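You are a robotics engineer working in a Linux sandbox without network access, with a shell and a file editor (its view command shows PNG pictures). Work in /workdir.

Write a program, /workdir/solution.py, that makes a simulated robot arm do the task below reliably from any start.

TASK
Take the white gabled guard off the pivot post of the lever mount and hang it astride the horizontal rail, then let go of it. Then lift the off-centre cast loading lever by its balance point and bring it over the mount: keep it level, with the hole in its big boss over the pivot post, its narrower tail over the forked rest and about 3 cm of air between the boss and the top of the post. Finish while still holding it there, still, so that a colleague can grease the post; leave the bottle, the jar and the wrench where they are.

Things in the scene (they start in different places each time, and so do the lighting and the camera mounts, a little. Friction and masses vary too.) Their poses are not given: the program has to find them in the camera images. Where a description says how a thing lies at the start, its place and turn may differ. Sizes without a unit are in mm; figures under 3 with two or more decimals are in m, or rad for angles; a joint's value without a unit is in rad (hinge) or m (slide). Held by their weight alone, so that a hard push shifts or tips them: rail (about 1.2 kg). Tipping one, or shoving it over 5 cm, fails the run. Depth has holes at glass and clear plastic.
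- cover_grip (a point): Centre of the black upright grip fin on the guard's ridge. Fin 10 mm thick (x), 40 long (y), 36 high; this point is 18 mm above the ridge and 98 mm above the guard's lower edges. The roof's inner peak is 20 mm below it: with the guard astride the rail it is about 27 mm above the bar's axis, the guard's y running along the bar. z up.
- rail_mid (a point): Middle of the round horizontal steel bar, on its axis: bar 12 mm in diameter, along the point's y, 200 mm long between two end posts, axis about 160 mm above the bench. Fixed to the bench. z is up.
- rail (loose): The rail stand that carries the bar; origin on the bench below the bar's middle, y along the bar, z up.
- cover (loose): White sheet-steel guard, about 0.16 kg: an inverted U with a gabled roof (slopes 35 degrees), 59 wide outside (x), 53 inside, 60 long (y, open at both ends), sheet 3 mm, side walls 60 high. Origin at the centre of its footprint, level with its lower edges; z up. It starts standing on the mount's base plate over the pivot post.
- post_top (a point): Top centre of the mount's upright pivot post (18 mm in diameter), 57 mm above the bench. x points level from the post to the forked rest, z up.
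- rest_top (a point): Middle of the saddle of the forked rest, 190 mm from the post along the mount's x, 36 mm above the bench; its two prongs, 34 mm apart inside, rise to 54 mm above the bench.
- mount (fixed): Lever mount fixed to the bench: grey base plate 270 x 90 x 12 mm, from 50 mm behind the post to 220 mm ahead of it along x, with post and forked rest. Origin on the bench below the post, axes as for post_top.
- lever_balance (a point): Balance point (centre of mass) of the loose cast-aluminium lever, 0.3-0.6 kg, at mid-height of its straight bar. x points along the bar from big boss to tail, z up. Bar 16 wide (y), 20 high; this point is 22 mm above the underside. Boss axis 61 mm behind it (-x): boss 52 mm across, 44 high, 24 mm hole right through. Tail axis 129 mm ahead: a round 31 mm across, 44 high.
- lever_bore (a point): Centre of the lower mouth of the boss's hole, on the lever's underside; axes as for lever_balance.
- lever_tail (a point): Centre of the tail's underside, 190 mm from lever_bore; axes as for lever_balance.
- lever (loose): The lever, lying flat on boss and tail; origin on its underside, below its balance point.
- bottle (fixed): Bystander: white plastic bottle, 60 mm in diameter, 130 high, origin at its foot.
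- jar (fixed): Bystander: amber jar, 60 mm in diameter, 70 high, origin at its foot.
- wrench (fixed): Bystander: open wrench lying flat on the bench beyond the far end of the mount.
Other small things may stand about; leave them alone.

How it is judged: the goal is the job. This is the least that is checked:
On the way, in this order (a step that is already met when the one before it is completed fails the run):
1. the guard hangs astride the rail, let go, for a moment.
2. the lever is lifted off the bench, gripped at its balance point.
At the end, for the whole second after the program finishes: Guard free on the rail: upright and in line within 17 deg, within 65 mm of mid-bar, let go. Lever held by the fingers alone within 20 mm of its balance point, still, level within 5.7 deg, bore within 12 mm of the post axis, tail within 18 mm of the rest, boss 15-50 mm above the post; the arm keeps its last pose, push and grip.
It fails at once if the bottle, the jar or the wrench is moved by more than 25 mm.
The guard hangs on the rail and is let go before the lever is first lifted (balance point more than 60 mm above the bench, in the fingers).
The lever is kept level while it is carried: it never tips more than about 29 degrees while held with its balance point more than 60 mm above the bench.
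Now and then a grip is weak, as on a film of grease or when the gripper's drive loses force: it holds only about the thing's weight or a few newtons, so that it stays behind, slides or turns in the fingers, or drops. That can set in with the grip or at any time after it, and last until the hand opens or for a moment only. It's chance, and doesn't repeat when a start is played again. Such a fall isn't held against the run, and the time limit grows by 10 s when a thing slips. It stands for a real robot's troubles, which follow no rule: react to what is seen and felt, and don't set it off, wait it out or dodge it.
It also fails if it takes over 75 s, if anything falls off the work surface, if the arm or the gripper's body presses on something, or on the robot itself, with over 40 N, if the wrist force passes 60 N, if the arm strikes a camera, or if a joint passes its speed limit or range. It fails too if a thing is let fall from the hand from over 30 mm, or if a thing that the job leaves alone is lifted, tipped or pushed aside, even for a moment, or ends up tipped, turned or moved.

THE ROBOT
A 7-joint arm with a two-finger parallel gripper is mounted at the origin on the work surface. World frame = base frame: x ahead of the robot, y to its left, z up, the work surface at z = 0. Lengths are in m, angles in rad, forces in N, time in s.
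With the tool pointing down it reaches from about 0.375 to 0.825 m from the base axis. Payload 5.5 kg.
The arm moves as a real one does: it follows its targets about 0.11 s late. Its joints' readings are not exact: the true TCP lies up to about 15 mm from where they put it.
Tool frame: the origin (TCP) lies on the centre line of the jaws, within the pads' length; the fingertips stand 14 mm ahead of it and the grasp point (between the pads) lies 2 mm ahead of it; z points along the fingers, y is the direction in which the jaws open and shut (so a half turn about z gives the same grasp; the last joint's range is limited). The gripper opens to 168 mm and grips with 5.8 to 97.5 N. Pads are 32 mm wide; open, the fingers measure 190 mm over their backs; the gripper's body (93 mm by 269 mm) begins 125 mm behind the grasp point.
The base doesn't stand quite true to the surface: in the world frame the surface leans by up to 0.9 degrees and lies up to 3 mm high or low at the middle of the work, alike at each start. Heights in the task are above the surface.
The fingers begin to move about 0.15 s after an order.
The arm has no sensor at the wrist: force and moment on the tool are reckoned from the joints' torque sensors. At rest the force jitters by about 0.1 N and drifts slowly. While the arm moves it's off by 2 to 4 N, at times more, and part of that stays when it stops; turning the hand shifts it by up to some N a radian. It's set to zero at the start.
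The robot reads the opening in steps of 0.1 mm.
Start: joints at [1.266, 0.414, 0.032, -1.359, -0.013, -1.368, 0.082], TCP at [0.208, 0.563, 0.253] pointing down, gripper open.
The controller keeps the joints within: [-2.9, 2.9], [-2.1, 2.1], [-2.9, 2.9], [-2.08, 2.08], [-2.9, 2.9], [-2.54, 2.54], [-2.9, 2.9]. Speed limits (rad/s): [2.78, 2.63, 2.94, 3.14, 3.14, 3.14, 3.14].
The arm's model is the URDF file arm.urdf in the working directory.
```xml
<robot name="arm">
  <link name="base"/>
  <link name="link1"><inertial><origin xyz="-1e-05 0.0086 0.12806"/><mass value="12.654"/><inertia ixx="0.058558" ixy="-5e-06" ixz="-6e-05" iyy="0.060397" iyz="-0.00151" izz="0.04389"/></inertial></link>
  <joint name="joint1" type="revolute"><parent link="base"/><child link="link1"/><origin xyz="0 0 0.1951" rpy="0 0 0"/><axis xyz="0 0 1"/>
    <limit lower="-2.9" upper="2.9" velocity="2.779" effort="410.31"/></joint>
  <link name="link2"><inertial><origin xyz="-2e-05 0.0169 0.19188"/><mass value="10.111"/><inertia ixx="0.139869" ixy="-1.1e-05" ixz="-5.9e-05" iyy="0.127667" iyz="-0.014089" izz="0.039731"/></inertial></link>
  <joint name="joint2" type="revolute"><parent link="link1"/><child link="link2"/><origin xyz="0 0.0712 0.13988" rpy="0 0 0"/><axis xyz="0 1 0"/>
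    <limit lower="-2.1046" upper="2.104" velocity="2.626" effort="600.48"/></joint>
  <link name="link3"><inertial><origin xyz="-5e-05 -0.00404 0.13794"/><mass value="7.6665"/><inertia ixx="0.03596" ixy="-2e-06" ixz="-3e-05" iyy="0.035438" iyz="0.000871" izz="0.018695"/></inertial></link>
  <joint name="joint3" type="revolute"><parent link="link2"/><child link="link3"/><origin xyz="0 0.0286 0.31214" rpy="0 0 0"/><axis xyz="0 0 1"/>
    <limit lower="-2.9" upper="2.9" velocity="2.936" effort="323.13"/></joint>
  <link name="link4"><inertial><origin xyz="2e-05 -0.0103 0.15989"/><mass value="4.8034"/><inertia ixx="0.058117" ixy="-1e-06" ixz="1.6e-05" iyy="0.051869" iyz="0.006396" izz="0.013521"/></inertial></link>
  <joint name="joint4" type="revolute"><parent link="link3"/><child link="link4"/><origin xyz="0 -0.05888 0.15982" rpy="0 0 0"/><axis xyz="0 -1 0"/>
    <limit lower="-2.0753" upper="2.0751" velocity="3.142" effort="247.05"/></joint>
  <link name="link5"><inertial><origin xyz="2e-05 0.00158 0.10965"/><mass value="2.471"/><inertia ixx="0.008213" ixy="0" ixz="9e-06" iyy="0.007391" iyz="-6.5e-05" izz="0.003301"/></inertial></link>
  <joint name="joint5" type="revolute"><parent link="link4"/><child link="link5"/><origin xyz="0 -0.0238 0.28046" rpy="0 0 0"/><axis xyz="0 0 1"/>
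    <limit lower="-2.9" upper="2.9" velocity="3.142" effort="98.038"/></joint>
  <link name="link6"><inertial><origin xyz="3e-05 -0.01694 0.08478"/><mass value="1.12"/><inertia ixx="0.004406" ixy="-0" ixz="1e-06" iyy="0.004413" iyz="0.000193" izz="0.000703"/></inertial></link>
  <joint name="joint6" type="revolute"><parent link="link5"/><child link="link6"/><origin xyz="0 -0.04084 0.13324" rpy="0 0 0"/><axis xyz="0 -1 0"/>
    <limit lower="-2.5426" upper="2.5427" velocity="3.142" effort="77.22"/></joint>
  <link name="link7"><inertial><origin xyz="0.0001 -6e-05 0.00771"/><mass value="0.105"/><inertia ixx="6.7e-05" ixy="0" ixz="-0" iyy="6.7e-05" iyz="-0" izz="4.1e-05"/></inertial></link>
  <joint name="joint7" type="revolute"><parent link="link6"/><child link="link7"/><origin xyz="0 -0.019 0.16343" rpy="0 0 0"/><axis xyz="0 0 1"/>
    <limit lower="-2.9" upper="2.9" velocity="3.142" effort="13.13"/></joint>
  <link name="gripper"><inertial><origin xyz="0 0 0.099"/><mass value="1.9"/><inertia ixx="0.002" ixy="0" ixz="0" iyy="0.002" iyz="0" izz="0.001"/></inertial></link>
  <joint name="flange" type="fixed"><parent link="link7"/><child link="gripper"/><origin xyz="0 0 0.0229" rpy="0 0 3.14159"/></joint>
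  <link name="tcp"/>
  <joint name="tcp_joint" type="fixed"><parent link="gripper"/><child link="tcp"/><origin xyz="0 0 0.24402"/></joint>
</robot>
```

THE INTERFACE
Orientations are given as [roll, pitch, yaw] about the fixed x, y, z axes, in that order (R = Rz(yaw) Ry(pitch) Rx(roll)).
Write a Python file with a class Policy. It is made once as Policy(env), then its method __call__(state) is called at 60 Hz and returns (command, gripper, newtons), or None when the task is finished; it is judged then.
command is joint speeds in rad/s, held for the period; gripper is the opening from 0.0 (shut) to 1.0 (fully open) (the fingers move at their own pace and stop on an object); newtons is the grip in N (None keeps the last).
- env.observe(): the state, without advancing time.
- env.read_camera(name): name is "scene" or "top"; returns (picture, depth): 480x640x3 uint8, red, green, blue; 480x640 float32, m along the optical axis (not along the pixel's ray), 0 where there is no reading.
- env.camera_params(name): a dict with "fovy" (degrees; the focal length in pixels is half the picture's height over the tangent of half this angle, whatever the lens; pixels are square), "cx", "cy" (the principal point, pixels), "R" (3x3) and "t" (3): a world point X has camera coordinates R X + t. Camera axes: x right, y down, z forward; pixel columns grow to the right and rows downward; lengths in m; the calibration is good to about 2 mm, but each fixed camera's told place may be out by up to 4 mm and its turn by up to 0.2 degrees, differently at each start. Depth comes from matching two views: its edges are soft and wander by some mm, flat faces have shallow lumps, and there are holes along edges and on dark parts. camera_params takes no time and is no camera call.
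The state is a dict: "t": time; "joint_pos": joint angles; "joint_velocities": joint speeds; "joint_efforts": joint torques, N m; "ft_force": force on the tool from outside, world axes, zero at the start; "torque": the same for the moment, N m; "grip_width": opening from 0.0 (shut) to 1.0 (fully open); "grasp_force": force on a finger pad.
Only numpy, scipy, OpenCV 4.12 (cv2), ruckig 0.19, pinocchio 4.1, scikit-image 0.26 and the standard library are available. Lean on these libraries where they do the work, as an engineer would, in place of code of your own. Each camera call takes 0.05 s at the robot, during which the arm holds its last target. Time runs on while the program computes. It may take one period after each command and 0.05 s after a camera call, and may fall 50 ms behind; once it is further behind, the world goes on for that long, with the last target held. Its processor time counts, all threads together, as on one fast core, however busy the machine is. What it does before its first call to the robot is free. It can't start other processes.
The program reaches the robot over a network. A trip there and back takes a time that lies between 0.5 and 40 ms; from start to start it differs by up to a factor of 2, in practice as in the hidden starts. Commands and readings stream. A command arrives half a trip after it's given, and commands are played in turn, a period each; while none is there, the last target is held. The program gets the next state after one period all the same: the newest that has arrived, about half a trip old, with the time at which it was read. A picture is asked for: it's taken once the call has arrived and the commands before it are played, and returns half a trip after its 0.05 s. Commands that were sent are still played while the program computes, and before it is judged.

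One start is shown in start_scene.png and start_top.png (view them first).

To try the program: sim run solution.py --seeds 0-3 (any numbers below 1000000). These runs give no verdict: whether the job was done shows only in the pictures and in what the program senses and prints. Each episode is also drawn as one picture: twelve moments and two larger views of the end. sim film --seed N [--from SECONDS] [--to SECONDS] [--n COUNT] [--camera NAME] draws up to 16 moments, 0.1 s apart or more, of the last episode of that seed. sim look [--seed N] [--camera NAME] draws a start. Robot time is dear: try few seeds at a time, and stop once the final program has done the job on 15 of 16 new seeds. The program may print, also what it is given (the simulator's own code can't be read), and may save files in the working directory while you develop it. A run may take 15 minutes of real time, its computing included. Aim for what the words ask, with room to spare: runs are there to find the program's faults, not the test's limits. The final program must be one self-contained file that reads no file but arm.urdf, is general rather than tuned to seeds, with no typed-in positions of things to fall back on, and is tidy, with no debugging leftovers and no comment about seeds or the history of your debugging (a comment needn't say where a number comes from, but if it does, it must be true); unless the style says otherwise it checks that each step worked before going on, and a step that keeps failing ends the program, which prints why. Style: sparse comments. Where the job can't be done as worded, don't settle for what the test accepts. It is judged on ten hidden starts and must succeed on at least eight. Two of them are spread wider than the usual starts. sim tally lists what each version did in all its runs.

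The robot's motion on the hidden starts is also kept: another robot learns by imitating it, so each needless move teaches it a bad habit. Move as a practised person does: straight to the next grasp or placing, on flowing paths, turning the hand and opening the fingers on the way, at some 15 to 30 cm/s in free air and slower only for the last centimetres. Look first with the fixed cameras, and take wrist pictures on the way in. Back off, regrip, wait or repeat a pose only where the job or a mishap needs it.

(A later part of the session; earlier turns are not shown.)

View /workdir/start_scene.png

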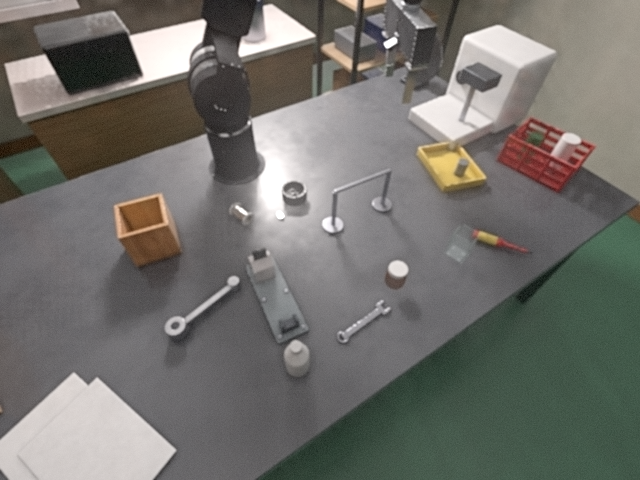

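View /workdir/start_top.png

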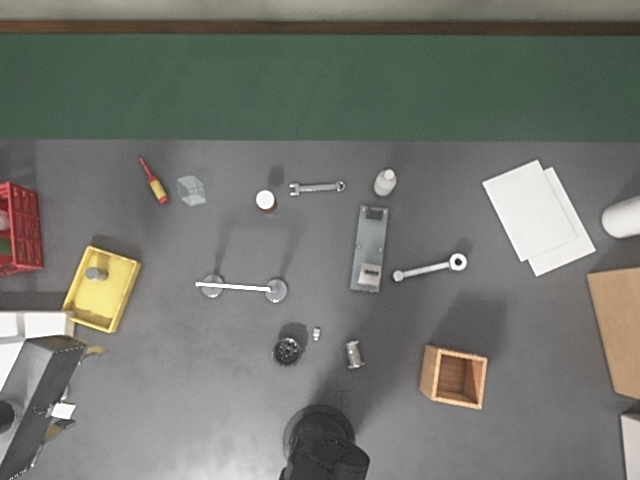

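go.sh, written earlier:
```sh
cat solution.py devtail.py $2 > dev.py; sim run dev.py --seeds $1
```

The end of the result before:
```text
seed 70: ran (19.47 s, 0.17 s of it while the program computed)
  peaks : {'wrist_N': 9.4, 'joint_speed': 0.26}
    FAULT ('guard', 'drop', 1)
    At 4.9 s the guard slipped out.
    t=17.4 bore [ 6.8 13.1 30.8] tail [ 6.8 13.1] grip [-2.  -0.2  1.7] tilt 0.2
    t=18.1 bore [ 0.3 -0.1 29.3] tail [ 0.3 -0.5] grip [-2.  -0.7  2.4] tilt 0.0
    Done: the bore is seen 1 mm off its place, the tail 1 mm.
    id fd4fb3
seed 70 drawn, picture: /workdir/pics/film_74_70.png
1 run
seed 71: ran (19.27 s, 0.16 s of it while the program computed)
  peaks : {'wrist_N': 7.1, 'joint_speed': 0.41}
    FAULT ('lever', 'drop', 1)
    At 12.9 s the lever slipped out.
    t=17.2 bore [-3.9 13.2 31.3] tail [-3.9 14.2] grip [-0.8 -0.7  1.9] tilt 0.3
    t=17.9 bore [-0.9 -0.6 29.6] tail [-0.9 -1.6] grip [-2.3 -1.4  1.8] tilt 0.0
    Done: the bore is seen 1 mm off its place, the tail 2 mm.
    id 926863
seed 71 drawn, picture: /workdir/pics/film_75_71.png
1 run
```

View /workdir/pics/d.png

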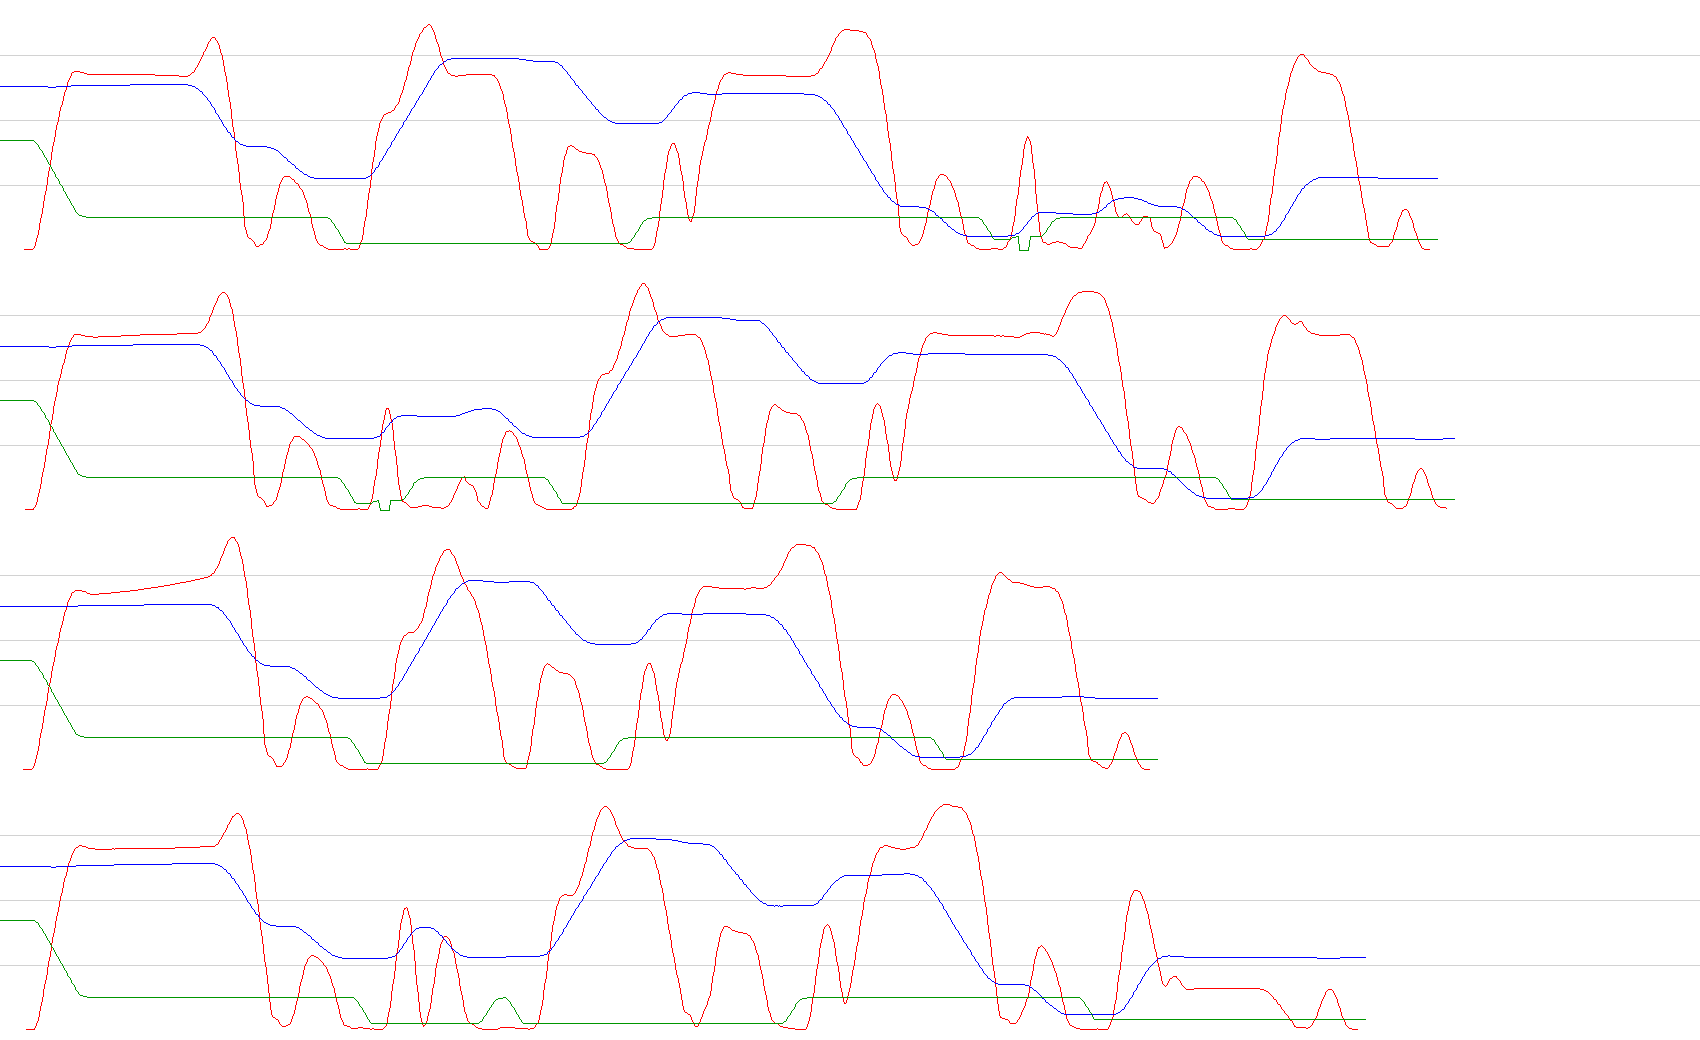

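```bash
cd /workdir && sed -n 1,560p solution.py
```

```bash
cd /workdir && sed -n 560,1100p solution.py
```

```bash
cd /workdir && cat go.sh devtail.py sp.py; sim tally
```

```text
"""Hang the guard on the rail, then hold the lever over the pivot post.

All poses are 4x4 matrices in the bench frame as the scene camera sees it. The same camera
measures the gripper's housing before each grasp or placing, which removes the arm's error.
"""
from itertools import combinations

import cv2
import numpy as np
import pinocchio as pin
from ruckig import InputParameter, Ruckig, Trajectory
from scipy import fft
from scipy.optimize import least_squares
from scipy.spatial import cKDTree

cv2.setNumThreads(1)

DT = 1 / 60
UP = np.array([0.0, 0.0, 1.0])
MIDDLE = np.array([0.55, 0.0, 0.0])
CELL, GRID_ORIGIN, GRID_SHAPE = 0.005, np.array([0.1, -0.72]), (180, 288)
JOINT_LIMITS = np.array([2.9, 2.1, 2.9, 2.08, 2.9, 2.54, 2.9])
SHOULDER, WRIST = 0.335 * UP, -0.43 * UP
STROKE, LET_GO = 0.168, 0.035
HOUSING_TOP = 0.246
FIRM, SOFT = 40.0, 12.0
CLEARANCE, HOVER = 0.022, 0.045
MISHAPS = 6
FIN_WIDTH, GUARD_WIDTH, BAR_WIDTH = 0.01, 0.06, 0.016
HANG_HEIGHT = 0.027
HOLD_POINT = (0.061, 0, 0.057 + 0.03 + 0.022)

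# How far a pose may move in a fit, along and about the thing's own axes.
SLIDE = (0.02, 0.02, 0, 0, 0, 0.2)
FREE = (0.02, 0.02, 0.02, 0.3, 0.3, 0.3)
NUDGE = (0.009, 0.009, 0, 0, 0, 0.04)


class Failure(Exception):
    pass


class Mishap(Exception):
    """A step went wrong in a way that another try can mend."""


def pose(xyz=(0, 0, 0), rotvec=(0, 0, 0)):
    T = np.eye(4)
    T[:3, :3] = pin.exp3(np.asarray(rotvec, float))
    T[:3, 3] = xyz
    return T


def apply(T, points):
    return np.asarray(points) @ T[:3, :3].T + T[:3, 3]


def local(T, points):
    return (np.asarray(points) - T[:3, 3]) @ T[:3, :3]


def between(A, B):
    return np.linalg.inv(A) @ B


def moved(T, step):
    return T @ pose(step[:3], step[3:])


def difference(A, B):
    step = between(A, B)
    return np.r_[step[:3, 3], pin.log3(step[:3, :3])]


def raised(T, height):
    return pose(height * UP) @ T


def heading(T):
    return np.arctan2(T[1, 0], T[0, 0])


def tilt(T):
    return np.arccos(np.clip(T[2, 2], -1, 1))


def wrap(a):
    return (a + np.pi) % (2 * np.pi) - np.pi


HALF_TURN = pose(rotvec=np.pi * UP)
QUARTER_TURN = pose(rotvec=np.pi / 2 * UP)
FROM_ABOVE = pose(0.002 * UP, (np.pi, 0, 0))
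BACK_OFF = pose(-0.07 * UP)


# Shapes are signed distances from points given in the thing's own frame.

def solid(*sides):
    sides = np.array(sides)
    return np.sqrt((np.maximum(sides, 0) ** 2).sum(0)) + np.minimum(sides.max(0), 0)


def box(p, centre, size):
    return solid(*(abs(p[:, i] - centre[i]) - size[i] / 2 for i in range(3)))


def column(p, x, y, diameter, bottom, top):
    return solid(np.hypot(p[:, 0] - x, p[:, 1] - y) - diameter / 2,
                 abs(p[:, 2] - (top + bottom) / 2) - (top - bottom) / 2)


def mirrored(p):
    return np.c_[p[:, 0], abs(p[:, 1]), p[:, 2]]


def guard_shape(p):
    """Origin at the centre of the fin."""
    x, z, slope = abs(p[:, 0]), p[:, 2], np.radians(35)
    outline = np.maximum(x - 0.0295, x * np.sin(slope) + (z + 0.018) * np.cos(slope))
    sheet = solid(abs(outline + 0.0015) - 0.0015, abs(p[:, 1]) - 0.03, -0.098 - z)
    return np.minimum(sheet, box(p, (0, 0, 0), (0.01, 0.04, 0.036)))


def lever_shape(p):
    """Origin at the balance point."""
    boss = solid(abs(np.hypot(p[:, 0] + 0.061, p[:, 1]) - 0.019) - 0.007, abs(p[:, 2]) - 0.022)
    return np.minimum.reduce([boss, column(p, 0.129, 0, 0.031, -0.022, 0.022),
                              box(p, (0.042, 0, 0), (0.164, 0.016, 0.02))])


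def mount_shape(p):
    p = mirrored(p)
    return np.minimum.reduce([box(p, (0.085, 0, 0), (0.27, 0.09, 0.024)),
                              column(p, 0, 0, 0.018, 0, 0.057),
                              box(p, (0.19, 0, 0.018), (0.022, 0.05, 0.036)),
                              box(p, (0.19, 0.021, 0.027), (0.022, 0.008, 0.054))])


def covered_mount_shape(p):
    return np.minimum(mount_shape(p), column(p, 0, 0, 0.066, 0, 0.09))


def rail_shape(p):
    """Origin on the axis of the bar, at its middle."""
    p = mirrored(p)
    return np.minimum.reduce([solid(np.hypot(p[:, 0], p[:, 2]) - 0.006, p[:, 1] - 0.1),
                              column(p, 0, 0.1, 0.016, -0.16, 0.01), column(p, 0, 0.1, 0.068, -0.16, -0.152)])


def housing_shape(p):
    """The gripper's housing and the wrist above it; tool axes, origin on the housing's top."""
    return np.minimum(box(p, (0, 0, 0.05), (0.058, 0.269, 0.1)), column(p, 0, 0, 0.058, -0.15, 0.05))


def lattice(low, high, step):
    axes = [np.linspace(a, b, int(np.ceil((b - a) / step)) + 1) for a, b in zip(low, high)]
    return np.stack(np.meshgrid(*axes, indexing="ij"), -1).reshape(-1, 3)


def outline(*corners):
    """Short segments along a chain of corners."""
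    sides = [np.linspace(a, b, int(np.linalg.norm(np.subtract(a, b)) / 0.004) + 2)
             for a, b in zip(corners, corners[1:])]
    return np.vstack([np.stack([p[:-1], p[1:]], 1) for p in sides])


def rectangle(x0, x1, y, z):
    return outline((x0, -y, z), (x1, -y, z), (x1, y, z), (x0, y, z), (x0, -y, z))


def ring(x, diameter, z):
    angles = np.linspace(0, 2 * np.pi, int(diameter / 0.0008))
    return outline(*[(x + diameter / 2 * np.cos(a), diameter / 2 * np.sin(a), z) for a in angles])


GUARD_SECTION = ((-0.0295, -0.098), (-0.0295, -0.0387), (0, -0.018), (0.0295, -0.0387), (0.0295, -0.098))
GUARD_EDGES = [outline(*[(x, y, z) for x, z in GUARD_SECTION]) for y in (-0.03, 0.03)]
GUARD_EDGES += [outline((x, -0.03, z), (x, 0.03, z)) for x, z in GUARD_SECTION]
GUARD_EDGES += [outline(*[(x, y, z) for y, z in ((-0.02, 0.018), (-0.02, -0.02), (0.02, -0.02), (0.02, 0.018))])
                for x in (-0.005, 0.005)] + [rectangle(-0.005, 0.005, 0.02, 0.018)]
LEVER_ROUNDS = ((-0.061, 0.052, -0.022, 0.022), (0.129, 0.031, -0.022, 0.022))
LEVER_EDGES = [ring(x, diameter, z) for x, diameter, *ends in LEVER_ROUNDS for z in ends]
LEVER_EDGES += [ring(-0.061, 0.024, 0.022)] + [rectangle(-0.04, 0.12, 0.008, z) for z in (-0.01, 0.01)]
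RAIL_EDGES = [ring(0, 0.068, z) + (0, y, 0) for y in (-0.1, 0.1) for z in (-0.16, -0.152)]
MOUNT_EDGES = [rectangle(-0.05, 0.22, 0.045, z) for z in (0, 0.012)] + [ring(0, 0.018, 0.057)]


def hand_points(opening):
    """Points on the fingers, the housing and the wrist, in the tool frame."""
    finger = np.vstack([lattice((-0.016, 0, -0.02), (0.016, 0.011, 0.014), 0.012),
                        lattice((-0.02, 0.02, -0.11), (0.02, 0.02, -0.035), 0.02)]) + (0, opening / 2, 0)
    wrist = lattice((-1, -1, -1), (1, 1, 1), 2 / 3)
    return np.vstack([finger, finger * (1, -1, 1),
                      lattice((-0.03, -0.135, -0.123), (0.03, 0.135, -0.123), 0.02),
                      lattice((-0.03, -0.135, -0.245), (0.03, 0.135, -0.19), 0.06),
                      lattice((-0.064, -0.015, -0.123), (-0.047, 0.015, -0.123), 0.02),
                      lattice((-0.035, -0.035, -0.36), (0.035, 0.035, -0.28), 0.04),
                      0.12 * wrist / np.linalg.norm(wrist, axis=1, keepdims=True) + WRIST])


def fit(shape, points, guess, spread, reach=0.02, count=1200):
    """Refine a pose so that the points near it lie on the shape or on the bench."""
    points = points[(abs(points - guess[:3, 3]) < 0.26).all(1)]
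    points = points[shape(local(guess, points)) < reach]
    points = points[np.linspace(0, len(points) - 1, min(count, len(points))).astype(int)]
    axes = np.diag(spread)[np.nonzero(spread)]

    def errors(x):
        gap = np.minimum(shape(local(moved(guess, x @ axes), points)), abs(points[:, 2])) / 0.004
        return np.r_[gap / (1 + gap ** 2) ** 0.25, x]

    return moved(guess, least_squares(errors, np.zeros(len(axes)), method="lm", ftol=1e-4, max_nfev=80).x @ axes)


def cells(points):
    ij = ((points[..., :2] - GRID_ORIGIN) / CELL).round().astype(int)
    return ij[..., 0].clip(0, GRID_SHAPE[0] - 1), ij[..., 1].clip(0, GRID_SHAPE[1] - 1)


def height_map(points):
    heights = np.zeros(GRID_SHAPE, np.float32)
    np.maximum.at(heights, cells(points), points[:, 2].astype(np.float32))
    return heights


def count_map(points):
    counts = np.zeros(GRID_SHAPE, np.float32)
    np.add.at(counts, cells(points), 1)
    return counts


def widen(heights, margin):
    size = 2 * round(margin / CELL) + 1
    return cv2.dilate(heights, cv2.getStructuringElement(cv2.MORPH_ELLIPSE, (size, size)))


class Template:
    """A shape's relief from above at every heading, matched to a height map by least squares."""

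    def __init__(self, shape, height, floor, ceiling, border, turns):
        self.height, self.floor, self.ceiling = height, floor, ceiling
        n = 50
        axis, levels = np.arange(-n, n + 1) * CELL, np.arange(0, 0.18, 0.003)
        grid = np.stack(np.meshgrid(axis, axis, levels - height, indexing="ij"), -1)
        filled = shape(grid.reshape(-1, 3)).reshape(grid.shape[:3]) < 0.002
        relief = self.squash((filled * levels).max(2).astype(np.float32))
        mask = widen((relief > 0.05).astype(np.float32), border)
        self.energy = (relief ** 2).sum()
        self.views = []
        for yaw in turns:
            M = cv2.getRotationMatrix2D((n, n), np.degrees(yaw), 1)
            turned = [cv2.warpAffine(a, M, GRID_SHAPE[::-1]) for a in (relief, mask)]
            self.views.append((yaw, *(fft.rfft2(np.roll(a, (-n, -n), (0, 1))).conj() for a in turned)))

    def squash(self, heights):
        relief = np.clip((heights - self.floor) / (self.ceiling - self.floor), 0, 1)
        return cv2.GaussianBlur(relief, (0, 0), 1)

    def find(self, heights, name, centre, near, far):
        """The best pose whose origin lies between near and far from centre."""
        relief = self.squash(heights)
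        plain, squared = fft.rfft2(relief), fft.rfft2(relief ** 2)
        xy = GRID_ORIGIN + np.indices(GRID_SHAPE).transpose(1, 2, 0) * CELL
        distance = np.linalg.norm(xy - centre, axis=2)
        allowed = ((distance >= near) & (distance < far) & (xy[..., 0] > 0.25)).astype(np.uint8)
        found = []
        for yaw, view, mask in self.views:
            low, _, (j, i), _ = cv2.minMaxLoc(fft.irfft2(squared * mask - 2 * plain * view), allowed)
            found.append((1 + low / self.energy, yaw, i, j))
        mismatch, yaw, i, j = min(found)
        if mismatch > 0.8:
            raise Failure(f"the {name} is not to be seen")
        return pose((*xy[i, j], self.height), yaw * UP)


def find_rail(points, crisp):
    """The pair of slim posts, a bar's length apart, that is bridged and has the least of anything else near it."""
    points, crisp = (p[(p[:, 2] > 0.04) & (p[:, 2] < 0.18)] for p in (points, crisp))
    counts = count_map(points)
    slim = cv2.GaussianBlur(counts, (0, 0), 1.2) - 2 * cv2.GaussianBlur(counts, (0, 0), 4)
    peaks = np.argwhere((slim == widen(slim, 0.02)) & (slim > 0.3))
    posts = GRID_ORIGIN + CELL * peaks[np.argsort(-slim[tuple(peaks.T)])[:30]]
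    found = []
    for a, b in combinations(posts, 2):
        if abs(np.linalg.norm(a - b) - 0.2) < 0.015 and 0.3 < np.linalg.norm(a + b) / 2 < 0.9:
            T = pose((*(a + b) / 2, 0.16), np.arctan2(*(b - a) * (-1, 1)) * UP)
            on, around = local(T, points), local(T, crisp)
            on, around = (p[(abs(p[:, :2]) < (0.03, 0.13)).all(1)] for p in (on, around))
            bridged = np.histogram(on[(abs(on[:, 0]) < 0.01) & (on[:, 2] > -0.035), 1], 6, (-0.075, 0.075))[0] > 0
            on = on[rail_shape(on) < 0.006]
            weaker_post = min((on[:, 1] > 0.08).sum(), (on[:, 1] < -0.08).sum())
            found.append((weaker_post * bridged.mean() / (1 + (rail_shape(around) > 0.015).sum() / 20), T))
    score, T = max(found, key=lambda option: option[0], default=(0, None))
    if score < 15:
        raise Failure("the rail is not to be seen")
    return T


class Thing:
    def __init__(self, name, shape, low, high, edges, rounds=()):
        self.name, self.shape, self.edges, self.rounds = name, shape, np.vstack(edges), rounds
        points = lattice(low, high, 0.004)
        self.skin = points[abs(shape(points)) < 0.002]
        self.hull = self.skin[np.unique((self.skin / 0.012).round(), axis=0, return_index=True)[1]]
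        self.pose = None

    def contours(self, eye):
        """The sharp edges, and the flanks of the upright rounds as seen from eye."""
        side = np.cross(UP, eye) / np.hypot(*eye[:2])
        flanks = [outline((x, 0, bottom), (x, 0, top)) + sign * diameter / 2 * side
                  for x, diameter, bottom, top in self.rounds for sign in (-1, 1)]
        return np.vstack([self.edges, *flanks])

    def without(self, points, margin=0.012):
        near = np.flatnonzero((abs(points - self.pose[:3, 3]) < 0.25).all(1))
        return np.delete(points, near[self.shape(local(self.pose, points[near])) < margin], axis=0)

    def resting(self, T):
        """The pose moved up or down so that the thing just touches the bench."""
        return raised(T, -apply(T, self.skin)[:, 2].min())


class Camera:
    """A fixed camera whose points are given in the bench frame: z is the height above the bench."""

    def __init__(self, env, name):
        self.env, self.name = env, name
        params = env.camera_params(name)
        focal = 240 / np.tan(np.radians(params["fovy"]) / 2)
        R = np.array(params["R"])
        self.origin = -R.T @ np.array(params["t"])
        self.matrix = np.array([[focal, 0, params["cx"]], [0, focal, params["cy"]], [0, 0, 1]]) @ R
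        self.lean = self.depth = self.grey = None

    def shoot(self):
        picture, self.depth = self.env.read_camera(self.name)
        self.grey = cv2.cvtColor(picture, cv2.COLOR_RGB2GRAY).astype(np.float32)

    def level(self):
        p = self.points(step=4) - MIDDLE
        p = p[(abs(p) < (0.28, 0.5, 0.04)).all(1)]
        A = np.c_[p[:, :2], np.ones(len(p))]
        plane = np.array([0, 0, np.median(p[:, 2])])
        for band in (0.015, 0.008, 0.005):
            flat = abs(A @ plane - p[:, 2]) < band
            plane = np.linalg.lstsq(A[flat], p[flat, 2], rcond=None)[0]
        self.lean = np.array([plane[1], -plane[0], 0])
        R = pin.exp3(self.lean)
        self.origin = MIDDLE + (self.origin - MIDDLE) @ R
        # The bench's apparent height is treated as an error in the depth's scale.
        self.matrix = self.matrix @ R * (1 - plane[2] / self.origin[2])

    def project(self, points):
        x = (points - self.origin) @ self.matrix.T
        return x[:, :2] / x[:, 2:], x[:, 2]

    def points(self, around=None, radius=0.0, step=1, crisp=False):
        """The last picture's points; crisp leaves out those smeared across edges."""
        low, high = (0, 0), (640, 480)
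        if around is not None:
            uv, _ = self.project(lattice(around - radius, around + radius, 3 * radius))
            low, high = np.maximum(uv.min(0), 0).astype(int), np.maximum(uv.max(0), 1).astype(int)
        depth = self.depth
        if crisp:
            jump = cv2.morphologyEx(depth, cv2.MORPH_GRADIENT, np.ones((3, 3), np.uint8))
            depth = np.where(jump < 0.03, depth, 0)
        depth = depth[low[1]:high[1]:step, low[0]:high[0]:step]
        v, u = np.nonzero(depth)
        d = depth[v, u]
        p = np.linalg.inv(self.matrix) @ np.array([(u * step + low[0]) * d, (v * step + low[1]) * d, d])
        p += self.origin[:, None]
        return p.T[(p[0] > 0.1) & (p[0] < 0.99) & (abs(p[1]) < 0.71) & (p[2] > -0.04)]

    def sample(self, image, points):
        uv, depth = self.project(points)
        u, v = uv.round().astype(int).clip(0, (639, 479)).T
        return image[v, u], depth

    def support(self, thing, T):
        """The share of the thing at this pose that the depth confirms, less the share it sees through."""
        nearest = cv2.erode(np.where(self.depth > 0, self.depth, 9).astype(np.float32), np.ones((4, 4), np.uint8))
        points = apply(T, thing.hull)
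        seen, depth = self.sample(nearest, points[points[:, 2] > 0.02])
        behind = (seen - depth)[(seen < 9) & (seen > depth - 0.08)]
        return ((abs(behind) < 0.015).sum() - (behind > 0.02).sum()) / max(len(behind), 0.25 * len(points))

    def fin_contrast(self, T):
        darkest = cv2.erode(self.grey, np.ones((3, 3), np.uint8))
        fin, _ = self.sample(darkest, apply(T, lattice((0, -0.014, 0), (0, 0.014, 0.012), 0.03)))
        sheet, _ = self.sample(self.grey, apply(T, lattice((-0.02, -0.02, -0.05), (0.02, 0.02, -0.05), 0.01)))
        return 1 - fin.mean() / sheet.mean()

    def align(self, thing, T, span):
        """Move a pose, within span, until the thing's edges lie on those in the picture."""
        ends = apply(T, thing.contours(local(T, self.origin)))
        middles = ends.mean(1)
        sight = self.origin - middles
        sight /= np.linalg.norm(sight, axis=1, keepdims=True)
        probes = middles[:, None] + sight[:, None] * np.arange(0.001, 0.07, 0.003)[:, None]
        exposed = (thing.shape(local(T, probes.reshape(-1, 3))).reshape(len(ends), -1) > -0.0002).all(1)
        seen, depth = self.sample(self.depth, middles)
        ends = ends[exposed & ((seen == 0) | (seen > depth - 0.03))]
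        if len(ends) < 30:
            return T
        middles = ends.mean(1)
        uv = self.project(middles)[0]
        tangent = self.project(ends[:, 1])[0] - self.project(ends[:, 0])[0]
        length = np.linalg.norm(tangent, axis=1, keepdims=True) + 1e-6
        normal = tangent[:, ::-1] * (1, -1) / length
        across = (uv[:, None] + normal[:, None] * (np.arange(-60, 61) / 8)[:, None]).astype(np.float32)
        grey = cv2.remap(self.grey, across[..., 0], across[..., 1], cv2.INTER_CUBIC)
        strength = abs(grey[:, 8:] - grey[:, :-8])
        strength *= length / length.sum() / (strength.max(1, keepdims=True) + 10)
        axes = np.diag(span)[np.nonzero(span)]
        own = local(T, middles)
        shifts = np.array([((self.project(apply(moved(T, a), own))[0] - uv) * normal).sum(1) for a in axes])
        grid = np.indices([7] * len(axes)).reshape(len(axes), -1).T / 3 - 1
        best = np.zeros(len(axes))
        for scale in (1, 0.33, 0.11):
            tries = best + scale * grid
            index = (tries @ shifts * 8 + 56.5).astype(int).clip(0, 112)
            score = strength[np.arange(len(uv)), index].sum(1) - 0.02 * (tries ** 2).sum(1)
            best = tries[score.argmax()]
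        return moved(T, best @ axes)


def profile(distance, speed, acceleration):
    """Progress from 0 to 1, one value per period, of a jerk-limited move."""
    if distance < 1e-5:
        return np.ones(1)
    inp, trajectory = InputParameter(1), Trajectory(1)
    inp.target_position, inp.max_velocity = [distance], [speed]
    inp.max_acceleration, inp.max_jerk = [acceleration], [6 * acceleration]
    Ruckig(1).calculate(inp, trajectory)
    times = np.minimum(np.arange(1, trajectory.duration / DT + 1) * DT, trajectory.duration)
    return np.array([trajectory.at_time(t)[0][0] for t in times]) / distance


class Arm:
    """Kinematics in the bench frame. Joint 3, which swivels the elbow, is chosen and not solved for."""

    def __init__(self):
        self.model = pin.buildModelFromUrdf("arm.urdf")
        self.data = self.model.createData()
        self.tcp = self.model.getFrameId("tcp")
        self.base = np.eye(4)

    def forward(self, q):
        pin.framesForwardKinematics(self.model, self.data, np.asarray(q))
        return self.base @ self.data.oMf[self.tcp].homogeneous

    def inverse(self, T, q, swivel, rounds=8):
        q = q.copy()
        q[2] = swivel
        for _ in range(rounds):
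            error = difference(self.forward(q), T)
            if abs(error).max() < 1e-4:
                return q, True
            J = pin.computeFrameJacobian(self.model, self.data, q, self.tcp, pin.LOCAL)
            J[:, 2] = 0
            step = J.T @ np.linalg.solve(J @ J.T + 1e-5 * np.eye(6), error)
            q += step / max(1, abs(step).max() / 0.5)
        return q, False

    def eased(self, T):
        """A downward pose, leant by a few degrees if the wrist would be too near the shoulder or too far from it."""
        if tilt(T) > np.pi - 0.4:
            tangent = np.cross(UP, T[:3, 3]) / np.hypot(*T[:2, 3])
            for lean in sorted(np.linspace(-0.18, 0.18, 37), key=abs):
                leant = pose(T[:3, 3], lean * tangent) @ pose(-T[:3, 3]) @ T
                if 0.47 < np.linalg.norm(apply(leant, WRIST) - apply(self.base, SHOULDER)) < 0.86:
                    return leant
        return T

    def posture(self, T):
        """Joints for a pose, with the elbow swivelled only as far as the joints' ranges demand."""
        T = self.eased(T)
        wrist = apply(T, WRIST)
        azimuth = np.arctan2(wrist[1], wrist[0])
        seed = np.array([azimuth, 0.5, 0, -1.5, 0, -1.1, wrap(azimuth - heading(T))])
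        for swivel in (0, 0.2, -0.2, 0.4, -0.4, 0.6, -0.6, 0.8, -0.8, 1, -1, 1.2, -1.2):
            q, reached = self.inverse(T, seed, swivel, 14)
            q[6] = wrap(q[6])
            if not reached or q[3] > -0.3 or q[5] > -0.3:
                return None
            if (abs(q) < JOINT_LIMITS - (0.1, 0.1, 0.1, 0.02, 0.1, 0.1, 0.12)).all():
                return q
        return None

    def track(self, q, poses, swivels):
        path = [q]
        for T, swivel in zip(poses, swivels):
            q, reached = self.inverse(T, 2 * path[-1] - path[max(0, len(path) - 2)], swivel)
            if not reached or (abs(q) > JOINT_LIMITS - 0.005).any() or abs(q - path[-1]).max() > 2.3 * DT:
                return None
            path.append(q)
        return np.array(path)

    def line(self, q, goal, speed):
        start = self.forward(q)
        step = difference(start, self.eased(goal))
        progress = profile(max(np.linalg.norm(step[:3]), 0.25 * np.linalg.norm(step[3:])), speed, 0.7)
        return self.track(q, [moved(start, s * step) for s in progress], np.full(len(progress), q[2]))

    def crossing(self, q0, q1):
        """The hand's pose as a function of progress between two postures, and the move's length."""
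        start, goal = self.forward(q0), self.forward(q1)
        a, b = start[:3, 3], goal[:3, 3]
        length = max(np.linalg.norm((b - a)[:2]), (abs(q1 - q0) * (0.3, 0, 0.3, 0, 0.3, 0, 0.2)).max())
        if min(tilt(start), tilt(goal)) < np.pi - 0.4:
            return lambda s: self.forward(q0 + s * (q1 - q0)), max(length, 0.3 * abs(q1 - q0).max())
        rough = (q1 - q0) @ (1, 0, 1, 0, 0, 0, -1)
        turn = rough + wrap(heading(goal) - heading(start) - rough)
        lean = pin.log3(pin.exp3(-turn * UP) @ goal[:3, :3] @ start[:3, :3].T)
        middle = (a + b) / 2 * (1, 1, 0)
        inner = min(0.45, np.hypot(*a[:2]), np.hypot(*b[:2]))
        bow = middle * max(0, inner / np.linalg.norm(middle) - 1)

        def along(s):
            T = pose(a + s * (b - a) + 4 * s * (1 - s) * bow)
            T[:3, :3] = pin.exp3(s * turn * UP) @ pin.exp3(s * lean) @ start[:3, :3]
            return T

        return along, max(length, 0.35 * np.linalg.norm(lean))

    def arch(self, q0, goal, body, heights):
        """A path that rises, crosses and descends in one flow, as low as body can pass over heights."""
        q1 = self.posture(goal)
        if q1 is None:
            return None
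        along, length = self.crossing(q0, q1)
        cross = profile(length, 0.27, 0.7)
        ticks = np.arange(0, len(cross), 3)
        ticks = ticks[np.minimum(cross[ticks], 1 - cross[ticks]) * length > 0.004]
        floor = []
        for s in cross[ticks]:
            T = along(s)
            swept = apply(T, body)
            floor.append((heights[cells(swept)] - swept[:, 2]).max() + T[2, 3] + CLEARANCE)
        floor = np.array(floor)
        z0, z1 = self.forward(q0)[2, 3], goal[2, 3]
        peak = max(floor.max(initial=0), z0, z1)
        rise, fall = profile(peak - z0, 0.2, 0.9), profile(peak - z1, 0.2, 0.7)
        risen = np.searchsorted(z0 + rise * (peak - z0), floor - 1e-6)
        fallen = np.searchsorted(fall * (peak - z1), peak - floor + 1e-6)
        cross_at = (risen - ticks).max(initial=0)
        fall_at = (cross_at + ticks - fallen)[floor > z1].max(initial=0)
        fall_at = max(fall_at, len(rise) - 6, cross_at + len(cross) - len(fall))

        def delayed(progress, delay):
            return np.interp(np.arange(fall_at + len(fall)) - delay, np.arange(len(progress)), progress, left=0)

        progress = delayed(cross, cross_at)
        poses = np.array([along(s) for s in progress])
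        poses[:, 2, 3] = z0 + delayed(rise, 0) * (peak - z0) - delayed(fall, fall_at) * (peak - z1)
        return self.track(q0, poses, q0[2] + progress * (q1[2] - q0[2]))


class Policy:
```

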